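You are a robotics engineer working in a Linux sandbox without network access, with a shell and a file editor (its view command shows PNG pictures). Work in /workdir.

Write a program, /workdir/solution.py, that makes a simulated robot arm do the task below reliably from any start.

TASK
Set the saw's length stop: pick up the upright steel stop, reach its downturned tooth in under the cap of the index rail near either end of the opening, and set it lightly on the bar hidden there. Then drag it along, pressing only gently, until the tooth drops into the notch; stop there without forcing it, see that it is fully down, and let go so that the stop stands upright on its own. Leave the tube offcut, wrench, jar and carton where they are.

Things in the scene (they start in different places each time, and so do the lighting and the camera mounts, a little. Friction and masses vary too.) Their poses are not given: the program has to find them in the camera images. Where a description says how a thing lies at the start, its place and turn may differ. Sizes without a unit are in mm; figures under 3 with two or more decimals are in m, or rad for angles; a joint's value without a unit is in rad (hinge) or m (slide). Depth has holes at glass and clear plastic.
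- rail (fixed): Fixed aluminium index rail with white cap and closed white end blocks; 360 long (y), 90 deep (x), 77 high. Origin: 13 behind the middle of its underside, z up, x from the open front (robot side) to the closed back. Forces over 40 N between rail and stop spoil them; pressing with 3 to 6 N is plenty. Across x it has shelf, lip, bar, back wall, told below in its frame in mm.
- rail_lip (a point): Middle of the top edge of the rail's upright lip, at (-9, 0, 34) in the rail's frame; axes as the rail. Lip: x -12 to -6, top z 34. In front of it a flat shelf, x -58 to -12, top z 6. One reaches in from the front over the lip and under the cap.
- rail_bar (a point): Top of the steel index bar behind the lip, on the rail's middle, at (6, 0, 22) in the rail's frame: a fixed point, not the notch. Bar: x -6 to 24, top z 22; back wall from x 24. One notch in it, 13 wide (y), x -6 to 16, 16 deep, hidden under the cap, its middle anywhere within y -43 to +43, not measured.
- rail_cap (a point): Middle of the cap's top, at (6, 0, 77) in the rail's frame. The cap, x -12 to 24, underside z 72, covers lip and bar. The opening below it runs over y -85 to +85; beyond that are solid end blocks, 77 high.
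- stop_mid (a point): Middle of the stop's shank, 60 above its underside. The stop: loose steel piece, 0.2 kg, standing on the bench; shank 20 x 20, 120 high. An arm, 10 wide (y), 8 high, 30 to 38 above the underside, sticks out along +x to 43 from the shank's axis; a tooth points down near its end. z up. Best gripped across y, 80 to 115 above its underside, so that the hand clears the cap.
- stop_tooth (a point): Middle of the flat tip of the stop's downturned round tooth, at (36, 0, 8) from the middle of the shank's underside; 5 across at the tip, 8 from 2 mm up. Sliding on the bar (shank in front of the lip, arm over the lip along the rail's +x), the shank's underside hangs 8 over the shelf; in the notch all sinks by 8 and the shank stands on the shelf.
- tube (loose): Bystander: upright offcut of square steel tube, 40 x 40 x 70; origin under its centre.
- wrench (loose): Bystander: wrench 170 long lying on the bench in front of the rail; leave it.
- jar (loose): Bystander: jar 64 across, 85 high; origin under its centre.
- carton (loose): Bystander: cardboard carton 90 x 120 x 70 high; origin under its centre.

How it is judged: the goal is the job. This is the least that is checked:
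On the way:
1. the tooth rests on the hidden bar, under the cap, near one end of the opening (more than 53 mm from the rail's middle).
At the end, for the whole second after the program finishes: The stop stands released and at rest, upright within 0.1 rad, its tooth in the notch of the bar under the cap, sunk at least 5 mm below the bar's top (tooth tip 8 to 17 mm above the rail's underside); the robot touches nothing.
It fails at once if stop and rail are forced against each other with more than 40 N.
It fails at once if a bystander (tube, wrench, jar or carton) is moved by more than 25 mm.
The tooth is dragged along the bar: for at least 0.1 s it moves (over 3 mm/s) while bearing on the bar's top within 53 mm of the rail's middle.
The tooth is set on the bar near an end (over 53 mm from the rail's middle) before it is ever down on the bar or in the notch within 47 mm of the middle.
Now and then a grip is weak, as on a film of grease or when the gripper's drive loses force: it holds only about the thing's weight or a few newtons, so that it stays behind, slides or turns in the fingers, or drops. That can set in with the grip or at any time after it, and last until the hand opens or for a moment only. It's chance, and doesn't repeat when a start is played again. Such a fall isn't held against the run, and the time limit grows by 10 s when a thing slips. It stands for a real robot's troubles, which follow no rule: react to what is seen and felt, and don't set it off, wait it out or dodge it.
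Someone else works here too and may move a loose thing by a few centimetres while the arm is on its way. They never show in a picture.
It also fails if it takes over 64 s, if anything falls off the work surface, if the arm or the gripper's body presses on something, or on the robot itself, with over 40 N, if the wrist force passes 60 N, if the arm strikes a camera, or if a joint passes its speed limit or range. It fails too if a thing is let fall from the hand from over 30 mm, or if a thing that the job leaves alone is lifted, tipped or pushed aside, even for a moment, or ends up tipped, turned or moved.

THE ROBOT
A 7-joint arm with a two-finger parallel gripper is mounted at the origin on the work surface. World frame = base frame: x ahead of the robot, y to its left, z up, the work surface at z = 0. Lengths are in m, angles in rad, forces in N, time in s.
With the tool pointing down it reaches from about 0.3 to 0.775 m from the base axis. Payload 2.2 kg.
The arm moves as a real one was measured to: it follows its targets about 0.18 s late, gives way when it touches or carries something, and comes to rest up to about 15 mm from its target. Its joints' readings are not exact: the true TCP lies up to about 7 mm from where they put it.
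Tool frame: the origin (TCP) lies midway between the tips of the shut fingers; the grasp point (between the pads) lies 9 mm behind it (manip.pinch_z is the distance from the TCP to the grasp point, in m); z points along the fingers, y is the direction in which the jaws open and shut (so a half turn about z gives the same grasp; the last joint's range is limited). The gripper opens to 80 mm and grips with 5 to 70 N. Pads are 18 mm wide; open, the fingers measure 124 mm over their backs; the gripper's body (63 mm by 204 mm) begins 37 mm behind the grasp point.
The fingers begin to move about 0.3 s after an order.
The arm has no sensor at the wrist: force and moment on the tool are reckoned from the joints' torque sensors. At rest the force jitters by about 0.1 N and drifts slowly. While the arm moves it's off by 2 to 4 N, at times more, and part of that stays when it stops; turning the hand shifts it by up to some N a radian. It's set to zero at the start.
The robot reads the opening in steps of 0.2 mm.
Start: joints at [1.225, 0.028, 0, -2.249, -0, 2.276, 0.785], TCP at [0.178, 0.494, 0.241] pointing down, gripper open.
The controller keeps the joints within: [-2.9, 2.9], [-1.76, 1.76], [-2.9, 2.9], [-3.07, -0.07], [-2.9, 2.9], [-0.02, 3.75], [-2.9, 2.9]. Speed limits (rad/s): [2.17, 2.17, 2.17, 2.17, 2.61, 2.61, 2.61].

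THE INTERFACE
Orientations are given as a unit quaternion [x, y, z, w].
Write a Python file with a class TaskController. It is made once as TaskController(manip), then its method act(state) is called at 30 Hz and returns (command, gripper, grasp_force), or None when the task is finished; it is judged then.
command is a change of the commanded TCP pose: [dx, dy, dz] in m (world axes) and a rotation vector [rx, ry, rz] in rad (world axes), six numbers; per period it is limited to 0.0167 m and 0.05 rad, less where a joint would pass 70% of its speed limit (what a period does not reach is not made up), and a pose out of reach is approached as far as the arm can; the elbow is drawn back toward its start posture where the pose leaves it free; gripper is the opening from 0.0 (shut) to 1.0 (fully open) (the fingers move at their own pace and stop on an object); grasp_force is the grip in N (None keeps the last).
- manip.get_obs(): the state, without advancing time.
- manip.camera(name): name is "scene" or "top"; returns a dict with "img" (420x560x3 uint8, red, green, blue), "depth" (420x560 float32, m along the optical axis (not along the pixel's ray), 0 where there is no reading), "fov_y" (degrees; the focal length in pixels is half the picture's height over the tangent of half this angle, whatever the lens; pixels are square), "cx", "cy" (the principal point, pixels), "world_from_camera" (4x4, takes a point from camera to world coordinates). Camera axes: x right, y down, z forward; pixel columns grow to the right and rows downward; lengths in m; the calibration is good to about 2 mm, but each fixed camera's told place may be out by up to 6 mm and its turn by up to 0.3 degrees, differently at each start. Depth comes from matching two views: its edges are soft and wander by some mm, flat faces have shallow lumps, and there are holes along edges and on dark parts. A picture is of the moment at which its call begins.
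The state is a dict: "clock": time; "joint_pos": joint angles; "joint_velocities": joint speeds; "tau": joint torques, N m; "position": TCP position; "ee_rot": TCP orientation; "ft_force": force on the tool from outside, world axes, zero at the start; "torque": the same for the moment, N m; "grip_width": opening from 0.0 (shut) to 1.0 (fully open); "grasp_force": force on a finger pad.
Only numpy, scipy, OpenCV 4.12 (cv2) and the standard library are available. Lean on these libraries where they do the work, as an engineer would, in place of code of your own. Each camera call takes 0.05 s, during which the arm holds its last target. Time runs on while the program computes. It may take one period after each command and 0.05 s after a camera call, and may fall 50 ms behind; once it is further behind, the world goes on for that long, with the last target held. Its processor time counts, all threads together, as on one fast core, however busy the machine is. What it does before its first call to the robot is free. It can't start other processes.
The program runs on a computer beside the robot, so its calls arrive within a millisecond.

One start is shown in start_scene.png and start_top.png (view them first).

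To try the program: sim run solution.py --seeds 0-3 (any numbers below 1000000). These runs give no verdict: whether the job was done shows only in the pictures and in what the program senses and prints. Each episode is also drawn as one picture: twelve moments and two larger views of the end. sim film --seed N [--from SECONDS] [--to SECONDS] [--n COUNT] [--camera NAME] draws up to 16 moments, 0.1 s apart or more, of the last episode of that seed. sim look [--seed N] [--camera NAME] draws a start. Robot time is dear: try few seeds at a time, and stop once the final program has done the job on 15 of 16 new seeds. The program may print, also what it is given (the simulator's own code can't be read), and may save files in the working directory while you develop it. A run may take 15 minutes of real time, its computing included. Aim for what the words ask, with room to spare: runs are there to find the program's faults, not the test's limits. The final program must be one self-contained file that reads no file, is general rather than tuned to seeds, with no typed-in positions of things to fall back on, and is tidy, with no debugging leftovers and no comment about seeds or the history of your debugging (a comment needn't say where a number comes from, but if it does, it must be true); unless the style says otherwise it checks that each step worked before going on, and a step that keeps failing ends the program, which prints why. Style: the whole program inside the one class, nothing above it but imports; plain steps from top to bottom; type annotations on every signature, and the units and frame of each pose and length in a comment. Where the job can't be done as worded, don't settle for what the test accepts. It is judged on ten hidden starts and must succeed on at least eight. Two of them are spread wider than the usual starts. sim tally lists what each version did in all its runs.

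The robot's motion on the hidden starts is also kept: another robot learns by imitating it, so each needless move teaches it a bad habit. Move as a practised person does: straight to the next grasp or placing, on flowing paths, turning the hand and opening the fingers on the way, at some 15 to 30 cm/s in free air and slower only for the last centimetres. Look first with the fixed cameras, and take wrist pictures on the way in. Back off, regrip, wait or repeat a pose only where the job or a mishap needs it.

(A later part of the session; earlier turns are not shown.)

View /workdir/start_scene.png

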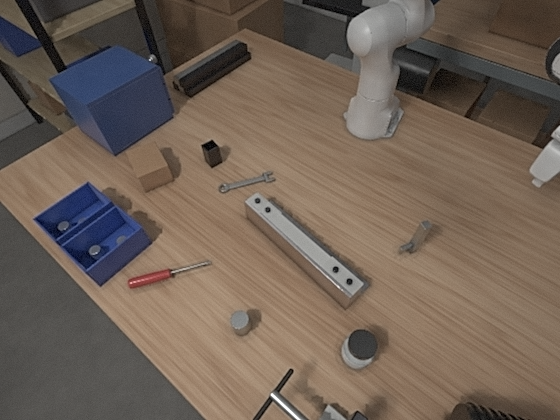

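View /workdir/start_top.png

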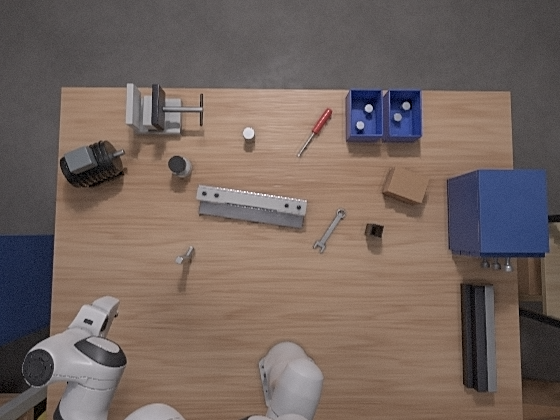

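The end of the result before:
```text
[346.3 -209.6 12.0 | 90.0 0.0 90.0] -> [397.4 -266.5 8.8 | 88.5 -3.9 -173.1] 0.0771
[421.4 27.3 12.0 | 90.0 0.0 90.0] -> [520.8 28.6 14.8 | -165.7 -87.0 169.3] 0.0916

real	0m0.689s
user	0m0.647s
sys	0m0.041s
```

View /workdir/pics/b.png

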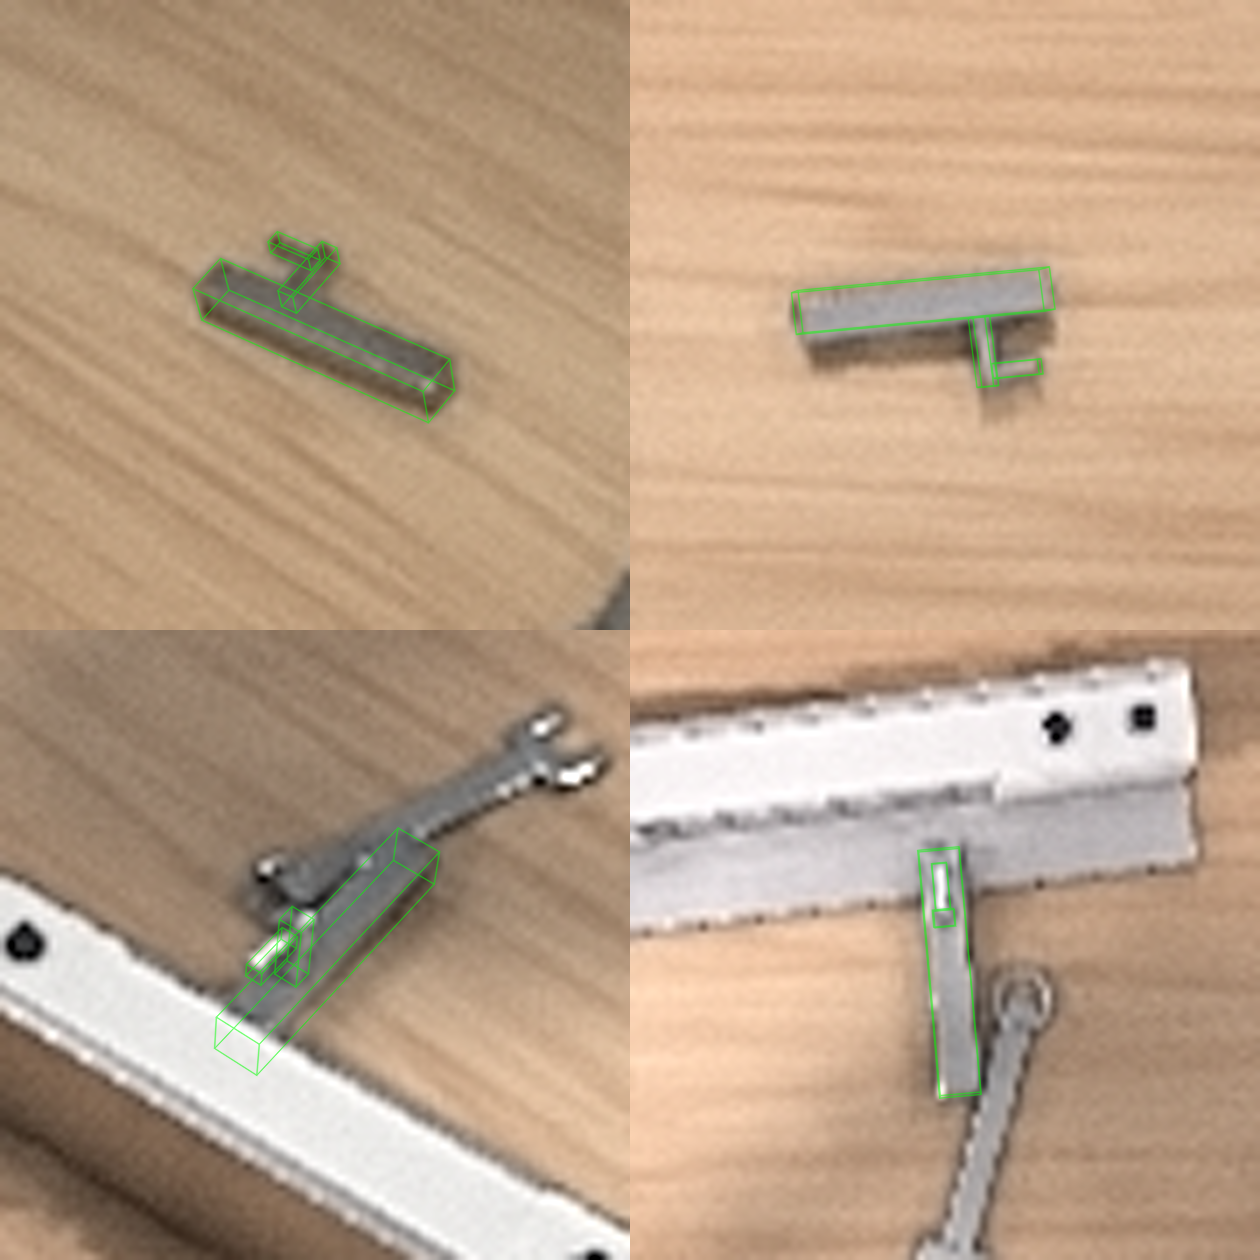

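```bash
cd /workdir; (sim run dev/f_weakdrag.py --seeds 9,0; sim run dev/f_greasedrag.py --seeds 5,1; sim run dev/f_loosedrag.py --seeds 11) | grep -v -e 'fit approach' -e '^. run' -e 'fit carry' -e found.*0.0.0.0
```

```text
seed 9: ran (21.72 s, 0.09 s of it while the program computed)
  peaks (forces smoothed over 0.04 s; joint_speed as a share of its limit): {'wrist_N': 3.96, 'joint_speed': 0.55}; upsets: ['stop was moved 22 mm at 3.4 s']
  printed:
    7.69 fit reach_in [-12.6 0.3 0.8 | -0.8 -1.1 2.3] 0.0635
    10.18 end press_down True (4.6 -66.0 23.0)
    10.61 INJECT weak (5.3 -62.9 21.9)
    10.64 WEAK in drag 4.96
    At 10.8 s: the grip has given way.
    10.81 brace (3.8 -56.9 20.0)
    12.44 end press_down True (-1.8 -56.3 19.8)
    The notch holds the tooth, but the hand sank only 5 mm.
    18.74 end drag True (-0.6 30.2 16.9)
    20.38 fit release [-28.2 38.5 5.9 | 2.9 3.0 -17.3] 0.103
    The stop stands upright with its tooth in the notch.
    saved 552_85 t=20.4 press 2.4/3.9/6.5 N x -3.1..5.3 lipz 38.4..39.0
seed 0: ran (17.14 s, 0.09 s of it while the program computed)
  peaks (forces smoothed over 0.04 s; joint_speed as a share of its limit): {'wrist_N': 4.22, 'joint_speed': 0.53}
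  printed:
    5.41 fit reach_in [-3.7 4.6 3.6 | 1.7 0.2 -2.1] 0.0509
    7.89 end press_down True (4.4 66.3 22.7)
    8.32 INJECT weak (6.4 63.8 21.7)
    8.36 WEAK in drag 4.98
    At 8.5 s: the grip has given way.
    8.53 brace (3.9 56.3 18.3)
    10.29 end press_down True (-1.7 55.3 18.1)
    The notch holds the tooth, but the hand sank only 5 mm.
    14.16 end drag True (-0.4 11.8 17.4)
    15.79 fit release [-27.1 13.2 4.2 | -0.6 1.6 17.2] 0.0815
    The stop stands upright with its tooth in the notch.
    saved 664_-61 t=15.8 press 4.3/5.0/6.4 N x -2.3..6.4 lipz 38.7..39.0
seed 0 drawn, picture: /workdir/pics/film_36_0.png
seed 9 drawn, picture: /workdir/pics/film_36_9.png
seed 5: ran (44.93 s, 0.67 s of it while the program computed)
  peaks (forces smoothed over 0.04 s; joint_speed as a share of its limit): {'wrist_N': 8.49, 'joint_speed': 0.65}
  printed:
    5.47 fit reach_in [-4.1 -0.1 2.0 | 0.6 -0.8 0.3] 0.0645
    7.98 end press_down True (4.5 66.8 22.5)
    8.22 INJECT weak (5.2 66.5 21.8)
    The notch holds the tooth, but the hand sank only 6 mm.
    10.15 end drag True (2.4 53.4 16.3)
    11.78 fit release [-42.9 69.0 1.0 | -1.8 11.2 1.2] 12.7
    At 11.8 s: the stop does not stand upright in the notch.
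    12.23 fit recover [470.3 49.7 0.0 | 0.0 0.0 11.6] 2.88
    12.23 search (-48.5 53.7 95.0)
    14.37 found [549.1 47.8 17.0 | 171.6 -86.3 -180.0]
    14.37 stand_up (-289.0 301.0 151.8)
    25.50 end press_down True (-135.2 41.2 28.4)
    27.30 fit stand_up [472.6 72.3 0.0 | 0.0 -0.0 -113.8] 0.0735
    34.30 fit reach_in [-3.1 4.3 2.6 | 2.3 -1.1 -0.0] 0.0722
    36.82 end press_down True (5.1 64.9 22.3)
    41.95 end drag True (-1.0 -45.5 14.2)
    43.58 fit release [-35.1 -40.6 2.9 | -0.2 0.4 -2.0] 0.0744
    The stop stands upright with its tooth in the notch.
    saved 587_-15 t=43.6 press 3.1/5.9/9.2 N x -2.7..6.6 lipz 38.7..40.0
seed 1: ran (26.26 s, 0.07 s of it while the program computed)
  peaks (forces smoothed over 0.04 s; joint_speed as a share of its limit): {'wrist_N': 17.44, 'joint_speed': 0.31}
  printed:
    7.03 fit reach_in [0.6 8.0 -2.2 | -1.0 -0.0 1.3] 0.0698
    9.54 end press_down True (4.4 -66.3 21.8)
    9.78 INJECT weak (5.3 -66.0 21.8)
    At 11.3 s: the stop has given way in the fingers.
    11.28 brace (3.6 -46.7 16.8)
    13.11 end press_down True (-1.5 -46.0 17.2)
    The notch holds the tooth, but the hand sank only 4 mm.
    17.04 end drag True (-0.2 -1.1 18.4)
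    18.68 fit release [-32.5 9.1 6.3 | 5.2 5.4 -18.2] 0.255
    At 18.7 s: the stop does not stand upright in the notch.
    19.12 fit recover [648.2 100.0 0.0 | 0.0 0.0 -6.8] 0.0701
    21.84 end press_down True (6.8 -15.8 7.8)
    The notch holds the tooth, but the hand sank only -0 mm.
    23.27 end drag True (7.4 -12.3 22.2)
    24.91 fit release [-25.4 -0.8 5.8 | 0.9 0.3 -16.4] 0.109
    The stop stands upright with its tooth in the notch.
    saved 676_110 t=24.9 press 1.7/3.8/15.8 N x -1.7..7.5 lipz 38.8..39.0
seed 1 drawn, picture: /workdir/pics/film_38_1.png
seed 5 drawn, picture: /workdir/pics/film_38_5.png
seed 11: ran (54.58 s, 0.65 s of it while the program computed)
  peaks (forces smoothed over 0.04 s; joint_speed as a share of its limit): {'wrist_N': 9.78, 'joint_speed': 0.71}
  printed:
    5.76 fit reach_in [-7.3 -3.4 1.9 | -1.3 -0.0 0.8] 0.0772
    6.11 feel_over_lip (-49.6 65.7 41.1)
    6.17 end feel_over_lip None (-10.7 65.8 37.0)
    8.31 end press_down False (3.5 66.1 17.2)
    At 8.3 s: the tooth does not bear on the bar.
    8.31 brace (3.5 66.1 17.2)
    10.88 end press_down False (-3.5 64.4 12.3)
    11.21 INJECT loose (-3.0 63.1 19.1)
    19.24 end drag False (-1.0 -60.8 21.3)
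    The notch holds the tooth, but the hand sank only 7 mm.
    21.11 end drag True (-6.4 -46.1 14.7)
    22.71 fit release [-46.7 -60.8 9.4 | 7.2 -10.2 15.8] 3.45
    At 22.7 s: the stop does not stand upright in the notch.
    23.16 fit recover [469.3 -182.9 0.0 | 0.0 0.0 48.7] 1.51
    23.16 search (-57.6 -45.2 94.7)
    25.29 found [477.0 -163.6 6.9 | -108.8 -86.6 95.6]
    25.29 stand_up (-259.6 -317.7 153.3)
    38.53 end press_down True (-157.2 0.6 25.9)
    40.33 fit stand_up [418.9 -125.2 0.0 | 0.0 0.0 101.3] 0.0799
    46.77 fit reach_in [-8.4 5.7 6.1 | 1.0 2.5 0.2] 0.106
    49.22 end press_down True (4.8 -65.0 23.3)
    51.55 end drag True (-0.3 -24.8 13.5)
    53.18 fit release [-35.6 -25.4 5.9 | 1.1 -0.2 -1.5] 0.0769
    The stop stands upright with its tooth in the notch.
    saved 572_-116 t=53.2 press 0.4/1.8/6.3 N x -6.1..6.6 lipz 35.6..39.6
seed 11 drawn, picture: /workdir/pics/film_39_11.png
```

```bash
cd /workdir; PYTHONPATH=dev python3 - <<'E'
from ed import Ed; e=Ed()
e.rep("from itertools import product","from collections import deque\nfrom itertools import product")
e.rep("        self.opening = 1.0  #","        self.trail: deque[np.ndarray] = deque(maxlen=6)  # the TCP's last positions, one per period\n        self.opening = 1.0  #")
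e.rep('''        self.state = state
        self.weak''','''        self.state = state
        self.trail.append(np.array(state["position"]))
        self.weak''')
e.between("\n        inward = self.rail[:3, 0]\n        free =","    def feel_over_lip",'''        inward = self.rail[:3, 0]

        def blocked() -> bool:
            return self.tooth()[0] > self.LIP_X - 0.012 and self.error[:3] @ inward > 0.005 and self.advance(inward) < 0.003

        if (yield from self.until(blocked, self.time_left())) and self.tooth()[0] < self.LIP_X + 0.011:
            yield from self.feel_over_lip()
            self.move(self.hand_for(entered), 0.04, ramp=0.25)
            yield from self.wait(0.4)
            yield from self.until(blocked, self.time_left())
        if blocked():
            raise self.Mishap("the tooth does not go in under the cap")

''')
e.rep('''        self.learn_tooth([self.LIP_X, *self.tooth()[1:]])
        self.move(self.shifted(self.goal, 0.004 * inward), 0.03, ramp=0.1)
        self.move(self.shifted(self.goal, 0.025 * self.UP), 0.012, ramp=0.1)
''','''        self.move(self.shifted(self.goal, 0.004 * inward), 0.03, ramp=0.1)
        self.move(self.shifted(self.goal, 0.025 * self.UP), 0.012, ramp=0.1)
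        yield from self.wait(0.1)
        self.learn_tooth([self.LIP_X, *self.tooth()[1:]])
''')
e.between("        heights = [self.state","    def width",'''        start = self.state["position"][2]

        def lowered() -> float:
            return start - self.state["position"][2]

        def stalled() -> bool:
            return (lowered() > 0.002 or self.error[2] < -0.014) and self.advance(-self.UP) < 0.0007

        self.soften(self.UP)
        self.move(self.shifted(self.goal, -(max(travel, 0) + 0.02) * self.UP), 0.02, ramp=0.15)
        yield from self.until(lambda: stalled() or lowered() > travel, self.time_left())
        self.halt()
        return stalled()

    def advance(self, direction: np.ndarray) -> float:
        """How far (m) the hand has come along `direction` in the last five periods."""
        return float((self.trail[-1] - self.trail[0]) @ direction)

''')
e.between("        def caught(lag","        while (way",'''        def fully_down() -> bool:
            return sunk() > self.BAR_Z - self.SEATED_Z - 0.001

        def caught() -> bool:
            """The hand is held back, lightly if it is fully down, or the shank pries weak fingers apart."""
            lag = 0.003 if fully_down() and not self.loose else 0.006  # m
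            held_back = self.error[:3] @ ahead > lag and self.advance(ahead) < 0.0008
            return (held_back or self.width() > width + 0.0015) and abs(self.tooth()[1]) < self.NOTCH_Y

''')
e.rep("        start, level = self.tooth()[1:]  # m, rail frame\n","        level = self.tooth()[2]  # m, rail frame\n")
e.rep("sunk() > 0.003 or caught(0.005)","sunk() > 0.003 or caught()")
e.rep("(0.018 if self.loose else 0.012) * ahead","0.017 * ahead")
e.rep("self.until(lambda: caught(0.003), self","self.until(caught, self")
e.rep('''-(0.005 + 4 * max(self.width() - width, 0)) * ahead), 0.05, ramp=0.1)
                full = self.BAR_Z - self.SEATED_Z - 0.001  # m
''','''-back * ahead), 0.05, ramp=0.1)
''')
e.rep('''                self.halt()
                self.move(self.shifted(self.goal, -back''','''                back = max(self.error[:3] @ ahead, 0) + 0.002 + 4 * max(self.width() - width, 0)  # m, off the wall
                self.halt()
                self.move(self.shifted(self.goal, -back''')
e.rep("sunk() > full and","fully_down() and")
e.rep("self.NOTCH_Y + 0.006 - end","self.NOTCH_Y + 0.004 - end")
e.between("        stop, misfit = self.fit_stop([self.look(\"scene\")], [seated","    # ---",'''        for _ in range(3):  # it may still be rocking
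            stop, misfit = self.fit_stop([self.look("scene")], [seated, leaning], [0.005, 0.005, 0.002, 0.04, 0.04, 0.05], 0.15)
            if misfit < 0.4 and self.is_seated(stop):
                return
            yield from self.wait(0.4)
        raise self.Mishap("the stop does not stand upright in the notch")

    def is_seated(self, stop: np.ndarray) -> bool:
        """Whether the pose `stop` is upright on the shelf with the tooth behind the lip, as only the notch allows."""
        x, y, z = self.in_rail_frame(self.apply(stop, self.STOP[0, 1, 2] * self.UP))  # m, top of the shank
        return stop[2, 2] > np.cos(0.1) and -0.043 < x < -0.015 and abs(y) < 0.065 and z < 0.132

''')
e.rep('''                    stop = yield from self.recover()
''','''                    stop = yield from self.recover()
                    if not self.holding and self.is_seated(stop):
                        break
''')
e.between("                print(\"The stop stands","    def pick",'''                break
            except self.Mishap as mishap:
                print(f"At {self.state['clock']:.1f} s: {mishap}.")
        else:
            raise RuntimeError(f"all {self.TRIES} tries went wrong")
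        print("The stop stands upright with its tooth in the notch.")

''')
e.rep('''        stop = self.track_stop(expected, 0.025, self.state["position"][2] - 0.005)
''','''        fingertips = self.state["position"][2]  # m, height
        stop = self.track_stop(expected, 0.025, fingertips - 0.005) if fingertips < 0.13 else None
''')
e.rep("[0.006, 0.006, 0, 0, 0, 0.05], 0.14)","[0.006, 0.006, 0, 0, 0, 0.2], 0.14, starts=2)")
e.rep("            if self.watch_grip and self.weak_periods > 5:","            if self.watch_grip and self.weak_periods > 5 or self.holding and self.width() < 0.015:")
e.save()
e=Ed('dev/faults.py'); e.rep("            if r[1]>0.1 or","            if r[1]>0.1 or s.MODE=='loose' and s.state['clock']>s.on+s.LOOSE or"); e.rep("SPAN=99;","SPAN=99; LOOSE=99;"); e.save()
E
mk(){ printf "import sys; sys.path.insert(0,'/workdir/dev')\nimport faults\nclass TaskController(faults.Base):\n    $2\n    def when(s): return $3\n" > dev/f_$1.py; }
mk greasemid "MODE='weak'; MASK=True" "s.since('drag',1.2)"
mk low5 "MODE='low'; BY=0.006" "s.since('reach_in',0.55)"
(sim run dev/f_greasedrag.py --seeds 5; sim run dev/f_greasemid.py --seeds 6,11; sim run dev/f_low5.py --seeds 12 ) | grep -v -e 'fit approach' -e '^. run' -e 'fit carry' -e found.*0.0.0.0 -e drawn
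```

```text
seed 5: ran (49.89 s, 0.94 s of it while the program computed)
  peaks (forces smoothed over 0.04 s; joint_speed as a share of its limit): {'wrist_N': 6.69, 'joint_speed': 0.69}
  printed:
    3.56 WEAK in carry 30.8
    5.47 fit reach_in [-4.2 2.7 2.9 | 1.4 -0.4 -0.8] 0.0373
    7.89 end press_down True (4.3 66.8 24.6)
    8.12 INJECT weak (5.1 66.5 21.8)
    The notch holds the tooth, but the hand sank only 5 mm.
    9.76 end drag True (2.8 55.2 17.0)
    11.39 fit release [-41.0 72.6 2.0 | -0.2 10.3 0.2] 8.89
    11.88 fit release [-41.4 71.6 1.7 | -0.6 11.0 1.3] 8.02
    12.36 fit release [-39.5 72.6 1.7 | -0.1 9.4 1.3] 10.4
    At 12.8 s: the stop does not stand upright in the notch.
    13.24 search (-47.8 55.6 96.4)
    15.29 found [550.9 47.5 17.4 | 173.3 -84.8 177.8]
    15.29 stand_up (-290.0 301.7 149.8)
    30.46 end press_down True (-132.3 40.3 25.8)
    32.26 fit stand_up [474.3 73.8 0.0 | 0.0 0.0 -108.6] 0.0766
    39.33 fit reach_in [-3.0 3.0 2.6 | 1.5 0.1 -1.5] 0.0462
    41.81 end press_down True (4.9 65.1 22.6)
    46.91 end drag True (-0.9 -44.8 13.9)
    48.54 fit release [-35.0 -37.8 4.1 | 0.1 0.5 -2.4] 0.0632
    The stop stands upright with its tooth in the notch.
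    saved 587_-15 t=48.5 press 4.1/5.3/8.6 N x -2.6..6.7 lipz 38.8..40.0
seed 6: ran (32.36 s, 0.47 s of it while the program computed)
  peaks (forces smoothed over 0.04 s; joint_speed as a share of its limit): {'wrist_N': 4.82, 'joint_speed': 0.39}
  printed:
    9.28 fit reach_in [-9.3 7.4 2.1 | 1.2 -0.3 -2.2] 0.0463
    11.80 end press_down True (4.7 -66.7 22.1)
    13.03 INJECT weak (4.2 -42.9 21.8)
    At 15.2 s: the stop has given way in the fingers.
    15.23 brace (3.6 -8.7 18.4)
    17.03 end press_down True (-1.9 -8.0 18.6)
    21.97 end drag False (0.2 66.3 18.0)
    The notch holds the tooth, but the hand sank only 0 mm.
    25.27 end drag True (-6.1 25.7 17.7)
    26.87 fit release [-52.2 47.0 0.2 | -6.0 19.4 -23.7] 7.09
    27.32 fit release [-41.6 51.9 0.8 | -2.1 13.0 -20.1] 6.36
    27.77 fit release [-49.6 49.2 2.1 | -4.8 19.0 -23.4] 5.49
    At 28.2 s: the stop does not stand upright in the notch.
    28.62 search (-56.8 25.8 97.0)
    30.67 found [478.4 6.8 16.3 | -90.6 -0.3 -5.8]
    30.67 stand_up (-268.5 258.4 156.7)
    Giving up: the stop has fallen where the hand cannot take it.
    saved 530_75 t=30.7 press 3.0/4.4/7.3 N x -8.0..5.7 lipz 39.3..39.6
seed 11: ran (20.59 s, 0.07 s of it while the program computed)
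  peaks (forces smoothed over 0.04 s; joint_speed as a share of its limit): {'wrist_N': 4.95, 'joint_speed': 0.45}
  printed:
    3.48 WEAK in carry 39.3
    5.76 fit reach_in [-7.1 1.7 0.9 | -0.5 0.4 1.6] 0.0828
    8.07 end press_down True (4.2 66.8 26.2)
    9.28 INJECT weak (6.6 43.2 21.6)
    At 11.1 s: the stop has given way in the fingers.
    11.11 brace (1.7 18.8 16.3)
    12.81 end press_down True (-1.6 17.9 17.4)
    The notch holds the tooth, but the hand sank only 4 mm.
    17.61 end drag True (1.5 -45.5 17.5)
    19.24 fit release [-30.2 -46.1 5.3 | -0.5 3.0 18.4] 0.159
    The stop stands upright with its tooth in the notch.
    saved 572_-116 t=19.2 press 2.8/4.2/7.2 N x -1.9..7.3 lipz 39.1..39.3
seed 12: ran (15.9 s, 0.08 s of it while the program computed)
  peaks (forces smoothed over 0.04 s; joint_speed as a share of its limit): {'wrist_N': 4.67, 'joint_speed': 0.32}
  printed:
    7.73 fit reach_in [-1.7 0.6 1.3 | 0.6 0.1 0.6] 0.0532
    7.88 INJECT low (-52.3 -70.0 42.7)
    10.02 end press_down True (4.6 -66.4 27.2)
    12.92 end drag True (3.4 -9.7 14.5)
    14.55 fit release [-31.4 -10.7 5.3 | 1.2 0.3 1.1] 0.084
    The stop stands upright with its tooth in the notch.
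    saved 537_108 t=14.6 press 2.2/3.2/5.1 N x 1.3..5.8 lipz 39.4..39.9
```

```bash
cd /workdir; python3 - <<'E'
import pickle,numpy as np,sys
sys.path.insert(0,'dev'); from plot import plot
np.set_printoptions(suppress=True,precision=2,linewidth=150)
for k in ('587_-15','572_-116'):
    L=pickle.load(open(f'data/run_{k}.pkl','rb'))['log']; t0=[l['clock'] for l in L if l['tag']=='carry'][0]
    for l in L:
        if t0-.1<l['clock']<t0+.5: print('%.2f'%l['clock'],l['position']*1e3,'%.2f %.1f'%(l['grip_width']*80,l['grasp_force']),l['ft_force'],l['torque'])
for k,a,b,fn in (('587_-15',7.5,10,'a'),('530_75',12.5,25.5,'b')):
    d=pickle.load(open(f'data/run_{k}.pkl','rb')); log=[l for l in d['log'] if a<=l['clock']<=b]; A=lambda k:np.array([l[k] for l in log]); t=A('clock'); Rr=d['rail'][:3,:3]; T=A('tooth')*1e3
    plot(t,[('tooth x,z',T[:,[0,2]]),('y',T[:,1]),('err',A('err')[:,:3]@Rr*1e3),('F',A('ft_force')@Rr),('width',np.clip(A('grip_width')*80,0,24))],f'pics/{fn}.png',A('tag'),H=170)
import cv2; cv2.imwrite('pics/a.png',np.vstack([cv2.imread('pics/a.png'),cv2.imread('pics/b.png')]))
E
```

View /workdir/pics/a.png

```text
3.33 [479.3  231.67  86.32] 25.22 0.3 [ 0.27 -1.68 -0.18] [-0.53 -0.05  0.32]
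3.36 [479.37 231.71  86.31] 22.07 0.1 [ 0.63 -1.56  0.29] [-0.52 -0.19  0.35]
3.39 [479.47 231.74  86.31] 19.64 69.0 [-0.84 -2.06 -2.69] [-0.59  0.23  0.38]
3.42 [479.43 231.76  86.22] 19.64 68.9 [ 0.2  -1.65 -0.95] [-0.53 -0.2   0.37]
3.46 [479.44 231.76  86.19] 19.64 68.9 [ 0.06 -2.07  0.31] [-0.55 -0.25  0.36]
3.49 [479.48 231.72  86.16] 19.64 68.8 [ 0.25 -2.2   0.73] [-0.57 -0.39  0.42]
3.52 [479.54 231.69  86.16] 19.64 68.8 [-0.22 -1.86  0.85] [-0.49 -0.22  0.35]
3.56 [479.76 231.68  86.24] 19.64 30.8 [ 1.13 -1.75 -1.62] [-0.52 -0.6   0.44]
3.59 [479.79 231.69  86.25] 19.88 19.9 [ 0.05 -1.87 -1.38] [-0.55 -0.25  0.39]
3.62 [479.84 231.73  86.34] 19.88 18.0 [ 0.22 -2.07 -2.7 ] [-0.6  -0.29  0.42]
3.66 [479.91 231.78  86.56] 19.88 17.5 [ 0.25 -2.02 -3.59] [-0.55 -0.4   0.41]
3.69 [480.18 231.93  87.24] 19.88 17.4 [ 0.7  -2.07 -2.64] [-0.64 -0.26  0.45]
3.73 [480.55 232.07  88.55] 19.40 70.1 [ 0.47 -1.79 -4.39] [-0.47 -0.41  0.38]
3.76 [480.84 232.19  90.54] 19.40 70.0 [-1.3  -3.03 -4.47] [-0.89  0.14  0.52]
3.79 [481.08 232.32  93.25] 19.40 70.0 [ 1.84 -3.38 -3.09] [-1.07 -0.55  0.77]
3.83 [481.28 232.43  96.59] 19.40 70.0 [ 0.04 -2.12 -2.74] [-0.71 -0.02  0.44]
3.86 [481.49 232.54 100.37] 19.40 70.0 [-0.07 -1.31 -1.88] [-0.45  0.09  0.26]
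3.01 [453.92 325.62  86.94] 28.61 0.2 [ 2.46 -0.62  1.94] [ 0.1   0.02 -0.07]
3.04 [453.99 325.69  86.96] 25.22 0.1 [ 1.93 -0.23  1.87] [ 0.07  0.01 -0.06]
3.08 [454.03 325.74  86.96] 22.07 0.1 [ 2.05 -0.55  1.48] [ 0.05  0.02 -0.05]
3.11 [454.11 325.79  86.97] 19.88 67.4 [-0.6  -1.84 -0.64] [-0.23  0.63 -0.08]
3.14 [454.03 325.77  86.87] 19.88 67.2 [ 0.56 -1.33  2.15] [-0.15  0.24 -0.01]
3.17 [454.02 325.78  86.85] 19.88 67.2 [ 0.64 -1.41  2.69] [-0.11  0.24 -0.02]
3.21 [454.02 325.75  86.83] 19.88 67.2 [ 0.71 -1.4   3.37] [-0.1   0.22 -0.01]
3.24 [454.04 325.71  86.81] 19.88 67.2 [ 0.6  -1.34  3.19] [-0.1   0.2  -0.01]
3.27 [454.09 325.68  86.82] 19.88 67.2 [ 0.6  -1.64  2.95] [-0.1   0.23  0.01]
3.31 [454.15 325.66  86.88] 19.88 67.2 [ 0.73 -1.53  1.4 ] [-0.1   0.23 -0.  ]
3.34 [454.2  325.65  86.96] 19.88 67.3 [ 1.29 -1.08 -0.93] [-0.06  0.08 -0.02]
3.38 [454.27 325.68  87.13] 19.88 67.3 [ 1.3  -0.63 -2.3 ] [-0.03  0.04 -0.04]
3.41 [454.43 325.77  87.53] 19.88 67.3 [ 1.3  -0.21 -3.14] [-0.06  0.05 -0.05]
3.44 [454.68 325.92  88.47] 19.88 67.3 [ 2.39  0.32 -2.62] [-0.03  0.06 -0.11]
3.48 [455.06 326.25  90.24] 19.64 39.3 [-0.17 -0.99 -2.68] [-0.21  1.05 -0.24]
3.51 [455.13 326.46  92.6 ] 19.64 21.8 [-0.72 -1.39 -2.67] [-0.14  0.31  0.03]
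3.54 [455.25 326.74  95.73] 19.40 70.0 [ 1.55 -2.47 -2.35] [ 0.05  0.07 -0.01]
3.58 [455.35 327.01  99.31] 19.40 70.0 [ 2.15 -1.9  -2.91] [-0.04  0.05 -0.04]
```

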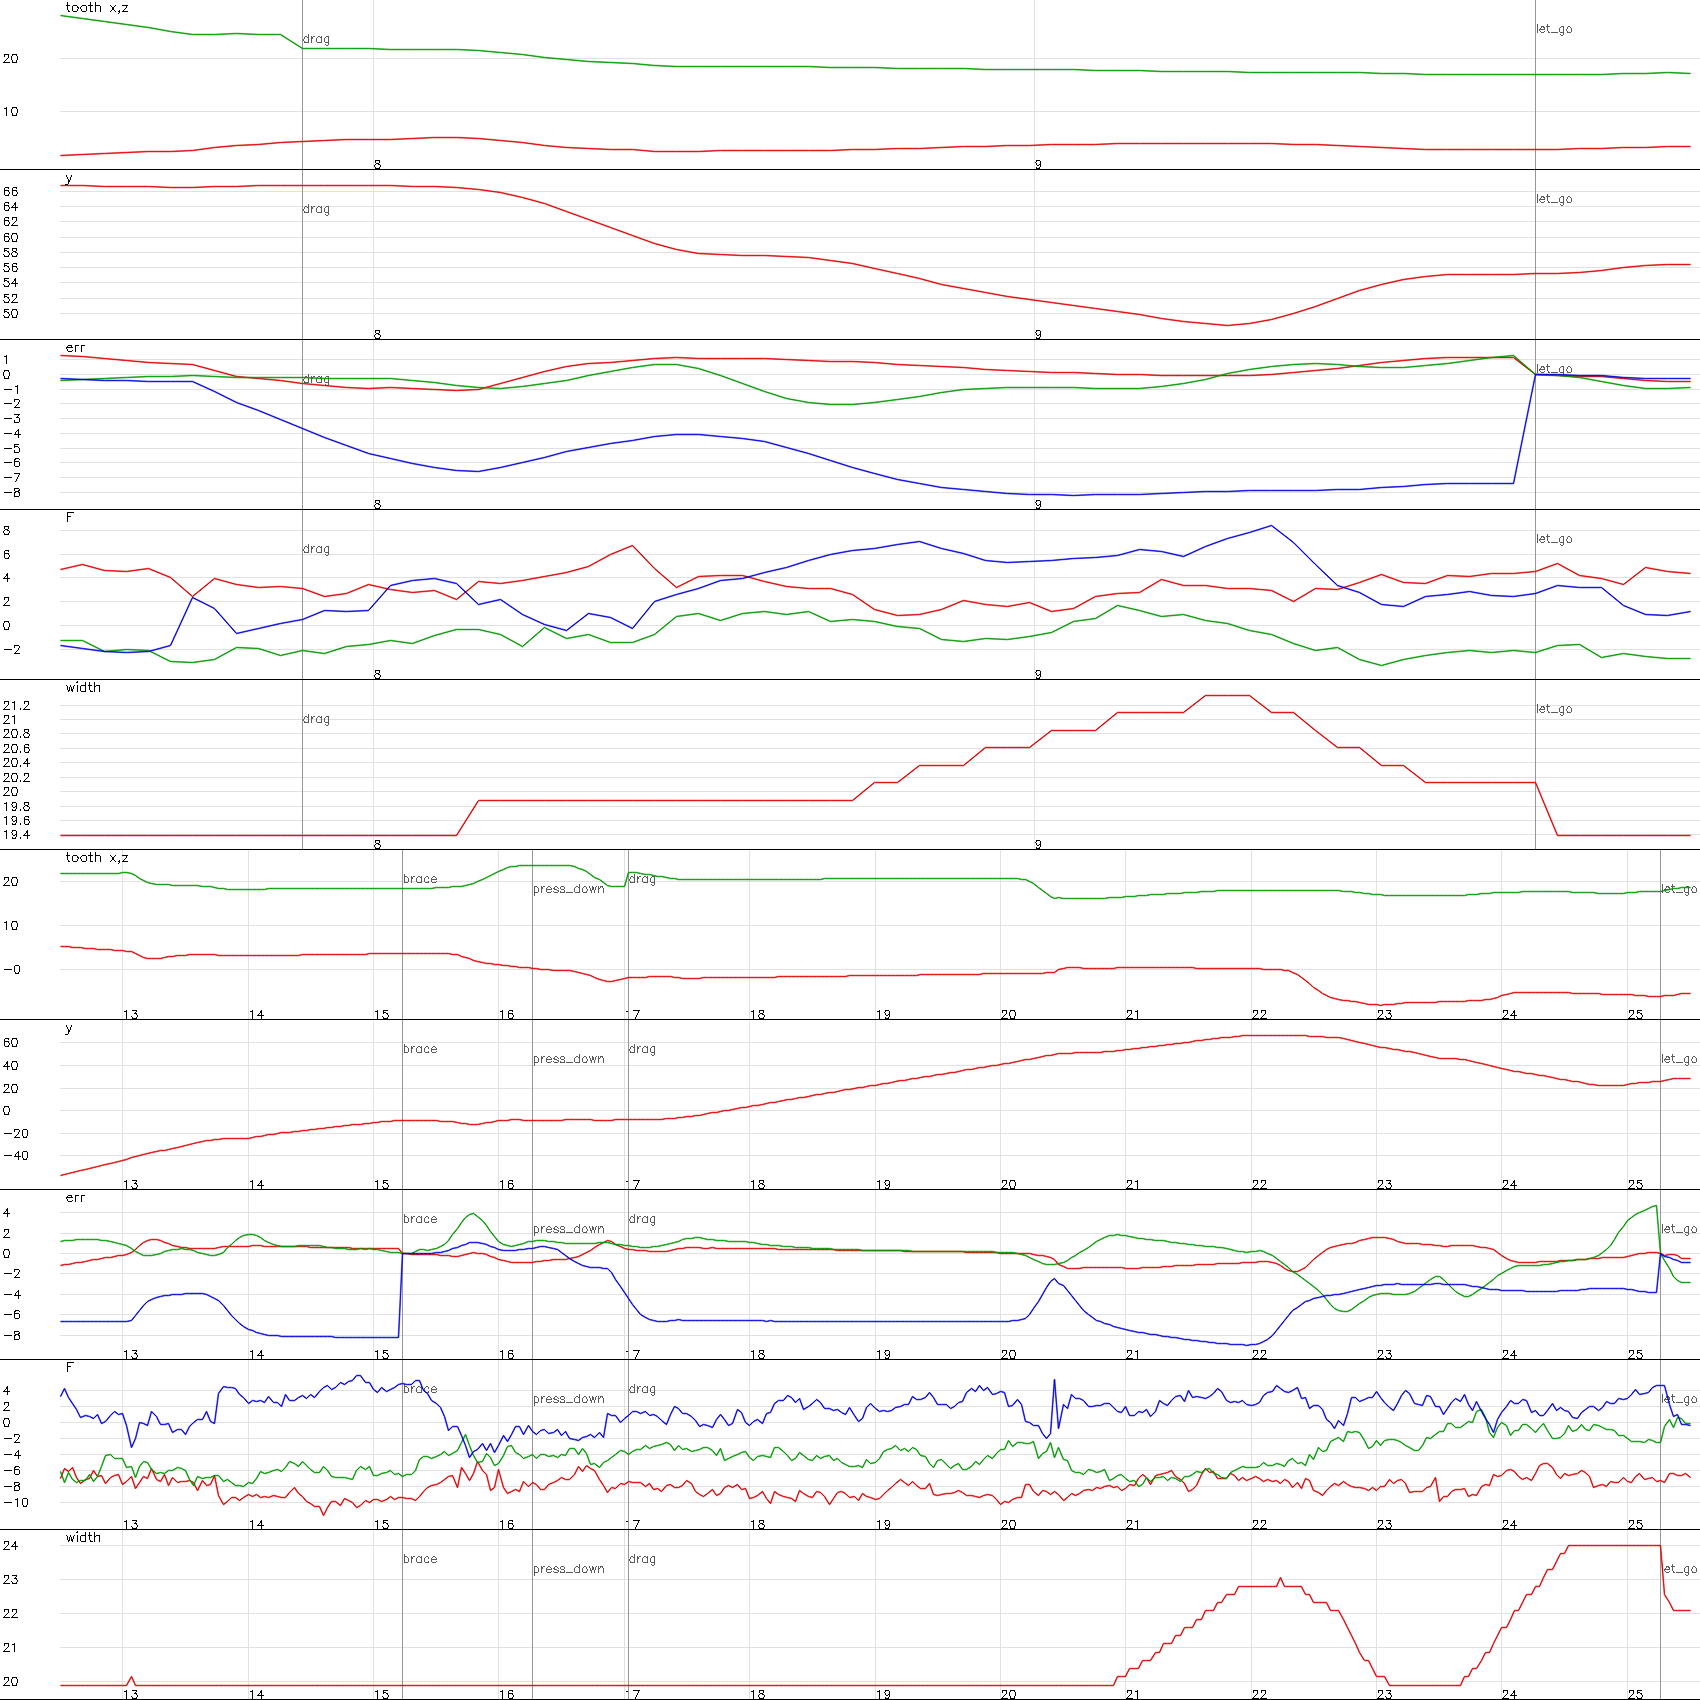

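```bash
cd /workdir; PYTHONPATH=dev python3 - <<'E'
from ed import Ed; e=Ed()
e.rep("GRIP_HEIGHT = 0.095","GRIP_HEIGHT = 0.092")
e.rep("self.weak_periods > 5 or","self.weak_periods > 1 or")
e.between("        if not self.loose and self.stop_pose()","            if (yield from self.drag(end)):",'''        x, y, z = self.tooth(self.goal)  # m, rail frame
        if not self.loose and (abs(x - self.TRACK_X) > 0.002 or z < self.LIP_Z):  # a mishap has left it elsewhere
            self.move(self.hand_for(self.stop_at([self.TRACK_X, y, max(z, self.BAR_Z + 0.009)])), 0.03)
            yield from self.finish(0.1)
        if not self.loose or self.tooth()[2] > self.BAR_Z:
            bearing = yield from self.press_down(self.tooth()[2] - self.BAR_Z + 0.004)
            if not bearing and not self.loose:
                raise self.Mishap("the tooth does not bear on the bar")
        self.learn_tooth([*self.tooth()[:2], self.BAR_Z])
        for end in (-self.side, self.side):
            self.take_up_slack(end * self.rail[:3, 1])
''')
e.rep("and abs(self.tooth()[1]) < self.NOTCH_Y\n","and end * self.tooth()[1] > -self.NOTCH_Y\n")
e.rep("self.width() > width + 0.0015","self.width() > width + 0.002")
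e.between("        self.watch_grip = False\n        self.relax()","        if self.holding:\n            yield from self.put_down",'''        force_dipped = self.watch_grip and self.weak_periods > 0
        self.watch_grip = False
        self.holding &= self.width() > 0.015
        if self.holding and self.in_rail() and self.soft[2] and not self.loose:
            yield from self.brace()
            return self.stop_pose()
        self.relax()
        yield from self.wait(0.3)
        if self.holding and force_dipped and self.weak_periods == 0:  # firm again; a short slide is felt out later
            self.watch_grip = True
            return self.stop_pose()
        if self.holding and self.in_rail() and not self.loose:
            yield from self.brace()
            return self.stop_pose()
''')
e.between("        self.loose = True\n        turned","    def put_down",'''        self.loose = True
        _, y, z = self.tooth()  # m, rail frame
        turned = self.stop_at([self.TRACK_X + 0.003, y, z - 0.006], 0.0, 0.3 * self.side)
        pivot = self.GRIP_HEIGHT * self.UP  # m, stop frame
        self.halt()
        self.move(self.hand_for(turned @ self.pose(pivot, [0, 0.09, 0]) @ self.pose(-pivot)), 0.02)
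        yield from self.finish(0.2)

''')
e.rep("        yield from self.wait(0.4)\n        seen = self.see_held_stop(0.005)\n        if seen is not None","        seen = self.see_held_stop(0.005)\n        if seen is not None")
e.between("        yield from self.wait(0.16)","        yield from self.finish(-0.3)\n        if height",'''        if stop[2, 3] < 0.01:  # it starts from the bench: see that it comes along
            yield from self.wait(0.16)
            seen = self.see_held_stop(0.001)
            if seen is not None and seen[2, 3] < self.stop_pose()[2, 3] - 0.014:
                raise self.Mishap("the stop stayed behind")
''')
e.between("    def soften","    def time_left",'''    def soften(self, direction: np.ndarray) -> None:
        if not self.soft.any():
            self.free_trim = self.trim.copy()
        self.soft = np.append(direction, np.zeros(3))

    def take_up_slack(self, ahead: np.ndarray) -> None:
        """Offsets the joints' friction, which holds the arm out and presses it down if `ahead` draws it in."""
        outward = self.goal[:3, 3] * [1, 1, 0] / np.linalg.norm(self.goal[:2, 3])
        slack = (0.002 * self.UP - 0.012 * outward) * np.clip(-10 * ahead @ outward, 0, 1)  # m
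        self.trim[:3] += slack - self.slack
        self.correction[:3] += slack - self.slack
        self.slack = slack

    def relax(self) -> None:
        """Ends the plan where the hand comes to rest, which takes the load off whatever it presses on."""
        if self.soft.any():
            self.soft, self.slack, self.trim = np.zeros(6), np.zeros(3), self.free_trim
        self.planned = self.shifted(self.hand(), 0.7 * (self.trail[-1] - self.trail[0]))
        self.lagged, self.error, self.correction = [self.hand()] * 3, np.zeros(6), self.trim.copy()
        self.halt()

''')
e.rep("        self.soft = np.zeros(6)  # direction","        self.slack = np.zeros(3)  # m, the part of the integral put in to offset friction while dragging\n        self.soft = np.zeros(6)  # direction")
e.save()
E
mk(){ printf "import sys; sys.path.insert(0,'/workdir/dev')\nimport faults\nclass TaskController(faults.Base):\n    $2\n    def when(s): return $3\n" > dev/f_$1.py; }
mk blipcarry "MODE='weak'; SPAN=0.1" "s.since('carry',1.2)"
mk blipdrag "MODE='weak'; SPAN=0.1" "s.since('drag',0.7)"
mk lift "MODE='loose'" "s.since('carry',0.1)"
(sim run dev/f_blipcarry.py --seeds 13; sim run dev/f_blipdrag.py --seeds 14; sim run dev/f_lift.py --seeds 15; sim run dev/f_greasemid.py --seeds 6;  sim run dev/f_low.py --seeds 16 ) | grep -v -e 'fit approach' -e '^. run' -e 'fit carry'  -e drawn
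```

```text
seed 13: ran (17.1 s, 0.15 s of it while the program computed)
  peaks (forces smoothed over 0.04 s; joint_speed as a share of its limit): {'wrist_N': 4.14, 'joint_speed': 0.32}; upsets: ['stop was moved 32 mm at 0.9 s']
  printed:
    0.00 found [340.8 310.3 0.0 | 0.0 0.0 53.7]
    4.90 INJECT weak (-195.4 231.4 37.3)
    4.93 WEAK in carry 4.99
    At 5.0 s: the grip has given way.
    6.87 fit reach_in [-5.7 4.5 -0.1 | 0.0 -0.2 1.1] 0.162
    6.87 fit reach_in [-12.0 0.2 -8.5 | -2.9 6.2 -2.1] 0.18
    9.28 end press_down True (4.4 66.8 23.9)
    14.12 end drag True (-1.1 -38.8 13.8)
    15.75 fit release [-37.8 -33.9 5.8 | 0.7 0.8 0.1] 0.0651
    The stop stands upright with its tooth in the notch.
    saved 589_-23 t=15.8 press 4.6/5.3/7.8 N x -1.7..6.7 lipz 38.4..38.8
seed 14: ran (20.63 s, 0.08 s of it while the program computed)
  peaks (forces smoothed over 0.04 s; joint_speed as a share of its limit): {'wrist_N': 9.53, 'joint_speed': 0.42}
  printed:
    0.00 found [559.4 -221.7 0.0 | 0.0 0.0 -165.3]
    8.27 fit reach_in [-4.0 16.3 5.3 | 2.8 1.1 -0.4] 0.0684
    10.82 end press_down True (4.2 -66.1 21.5)
    11.55 INJECT weak (6.7 -55.5 21.4)
    11.58 WEAK in drag 4.79
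    At 11.6 s: the grip has given way.
    11.62 brace (5.5 -52.8 20.1)
    17.65 end drag True (-4.3 24.4 14.6)
    19.28 fit release [-33.1 32.7 7.1 | 3.4 1.2 -19.6] 0.0552
    The stop stands upright with its tooth in the notch.
    saved 655_32 t=19.3 press 2.5/3.4/5.9 N x -6.2..6.9 lipz 39.1..39.5
seed 15: ran (20.37 s, 0.08 s of it while the program computed)
  peaks (forces smoothed over 0.04 s; joint_speed as a share of its limit): {'wrist_N': 5.6, 'joint_speed': 0.53}
  printed:
    0.00 found [429.6 256.4 0.0 | 0.0 0.0 138.8]
    3.48 INJECT loose (-176.4 196.6 8.0)
    3.82 WEAK in carry 3.22
    At 3.9 s: the grip has given way.
    4.18 put_down (-174.0 202.0 37.9)
    4.18 fit put_down [-2.4 -2.2 -4.8 | -0.8 0.2 -0.4] 0.0745
    6.77 end press_down False (-174.0 202.0 3.6)
    7.43 fit recover [430.4 261.7 0.0 | 0.0 0.0 138.8] 0.0246
    11.57 fit reach_in [-11.2 -4.5 0.8 | -0.6 -0.2 -0.0] 0.0988
    14.05 end press_down True (4.2 67.0 23.3)
    17.38 end drag True (0.5 0.2 13.9)
    19.02 fit release [-33.8 1.7 5.6 | -0.2 -0.3 -0.7] 0.0363
    The stop stands upright with its tooth in the notch.
    saved 544_57 t=19.0 press 1.5/5.5/6.3 N x -1.9..7.0 lipz 39.5..39.9
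seed 6: ran (28.72 s, 0.13 s of it while the program computed)
  peaks (forces smoothed over 0.04 s; joint_speed as a share of its limit): {'wrist_N': 5.96, 'joint_speed': 0.39}
  printed:
    0.00 found [400.9 -359.3 0.0 | 0.0 0.0 145.1]
    9.28 fit reach_in [-9.3 7.1 2.2 | 0.9 -0.4 -2.6] 0.0456
    11.80 end press_down True (4.7 -66.8 22.1)
    13.03 INJECT weak (4.1 -42.7 21.9)
    At 15.0 s: the stop has given way in the fingers.
    15.00 brace (4.0 -14.3 19.0)
    The notch holds the tooth, but the hand sank only 4 mm.
    21.57 end drag True (1.6 60.3 18.1)
    23.20 fit release [-29.1 68.6 7.5 | 5.8 5.4 -22.3] 0.137
    23.65 fit release [-28.0 67.5 5.2 | 5.7 5.5 -20.8] 0.171
    24.10 fit release [-31.7 68.9 6.8 | 5.6 6.8 -22.3] 0.15
    At 24.6 s: the stop does not stand upright in the notch.
    25.25 search (-49.3 61.1 97.1)
    Giving up: the stop is not to be seen.
    saved 530_75 t=27.4 press 4.4/5.8/8.2 N x -0.8..5.7 lipz 39.3..39.6
seed 16: ran (18.36 s, 0.07 s of it while the program computed)
  peaks (forces smoothed over 0.04 s; joint_speed as a share of its limit): {'wrist_N': 6.4, 'joint_speed': 0.43}; upsets: ['stop was moved 20 mm at 2.9 s']
  printed:
    0.00 found [555.9 -258.2 0.0 | 0.0 0.0 -73.1]
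    7.09 WEAK in reach_in 50.8
    7.53 fit reach_in [1.8 8.1 3.9 | 1.0 0.5 -1.5] 0.0508
    7.67 INJECT low (-52.1 -64.9 45.0)
    8.57 feel_over_lip (-11.1 -66.2 37.8)
    9.74 end feel_over_lip None (-12.2 -67.3 37.0)
    11.57 end press_down True (4.7 -66.7 22.2)
    15.38 end drag True (2.7 12.9 12.8)
    17.01 fit release [-31.8 13.6 8.2 | 0.1 1.1 -0.4] 0.078
    The stop stands upright with its tooth in the notch.
    saved 528_42 t=17.0 press 2.3/3.5/5.1 N x 1.2..5.9 lipz 37.0..41.5
```

View /workdir/pics/film_47_6.png

```bash
cd /workdir; ls -t pics | head -5; python3 dev/off4.py 530_75 2>&1 | tail -3
```

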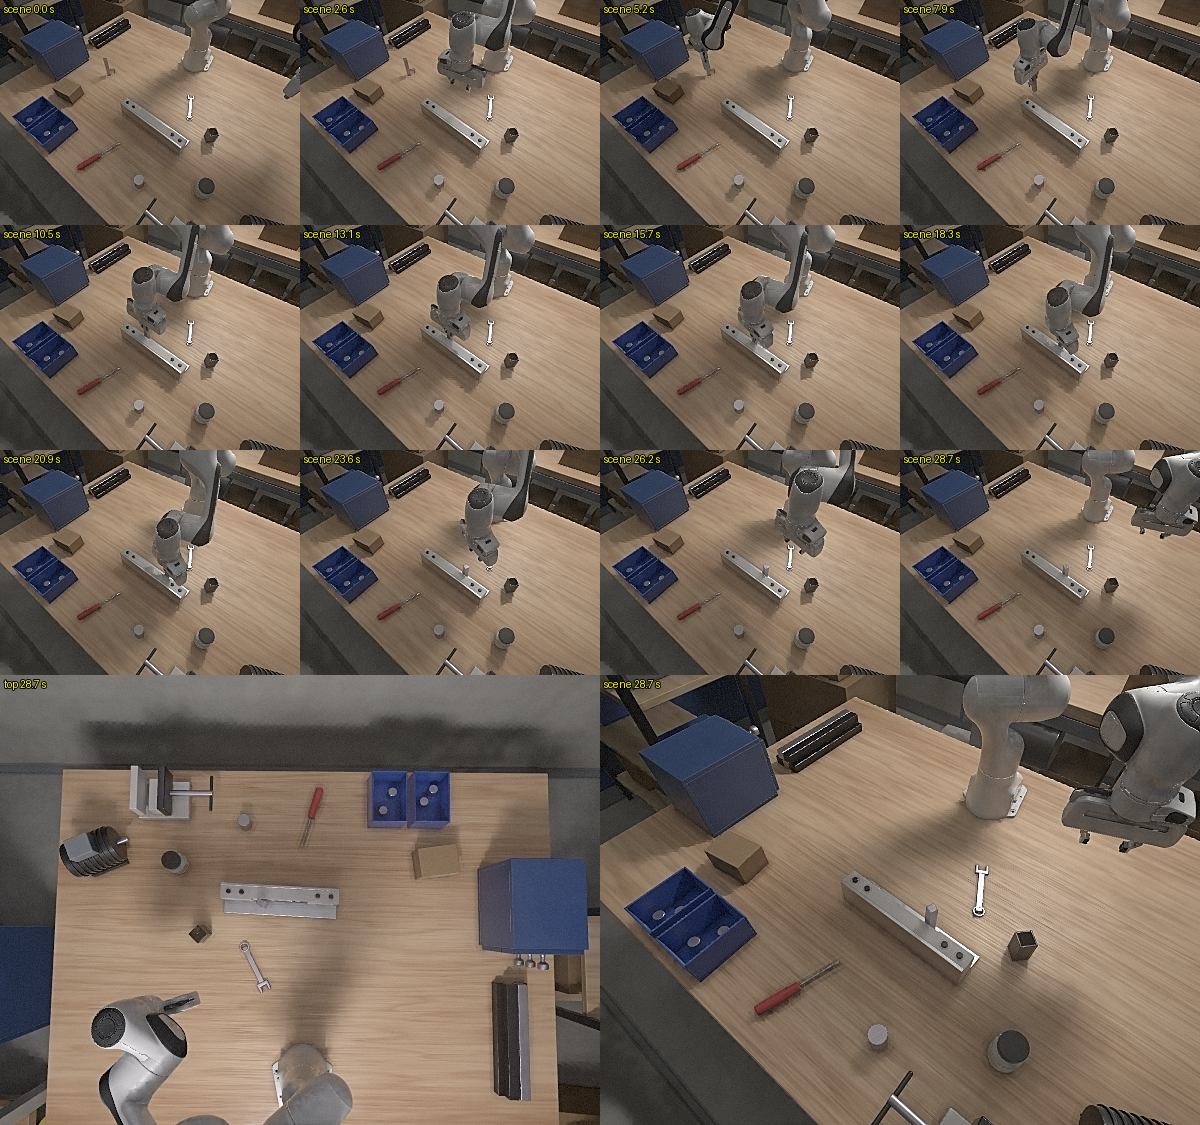

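```text
film_48_16.png
film_47_6.png
film_46_15.png
film_45_14.png
film_44_13.png
    i=[n[3] for n in d['notes'] if n[1]=='found'][1]; m.i=i-1; V=[c.look(n) for n in c.cameras]
      ~~~~~~~~~~~~~~~~~~~~~~~~~~~~~~~~~~~~~~~~~~~^^^
IndexError: list index out of range
```

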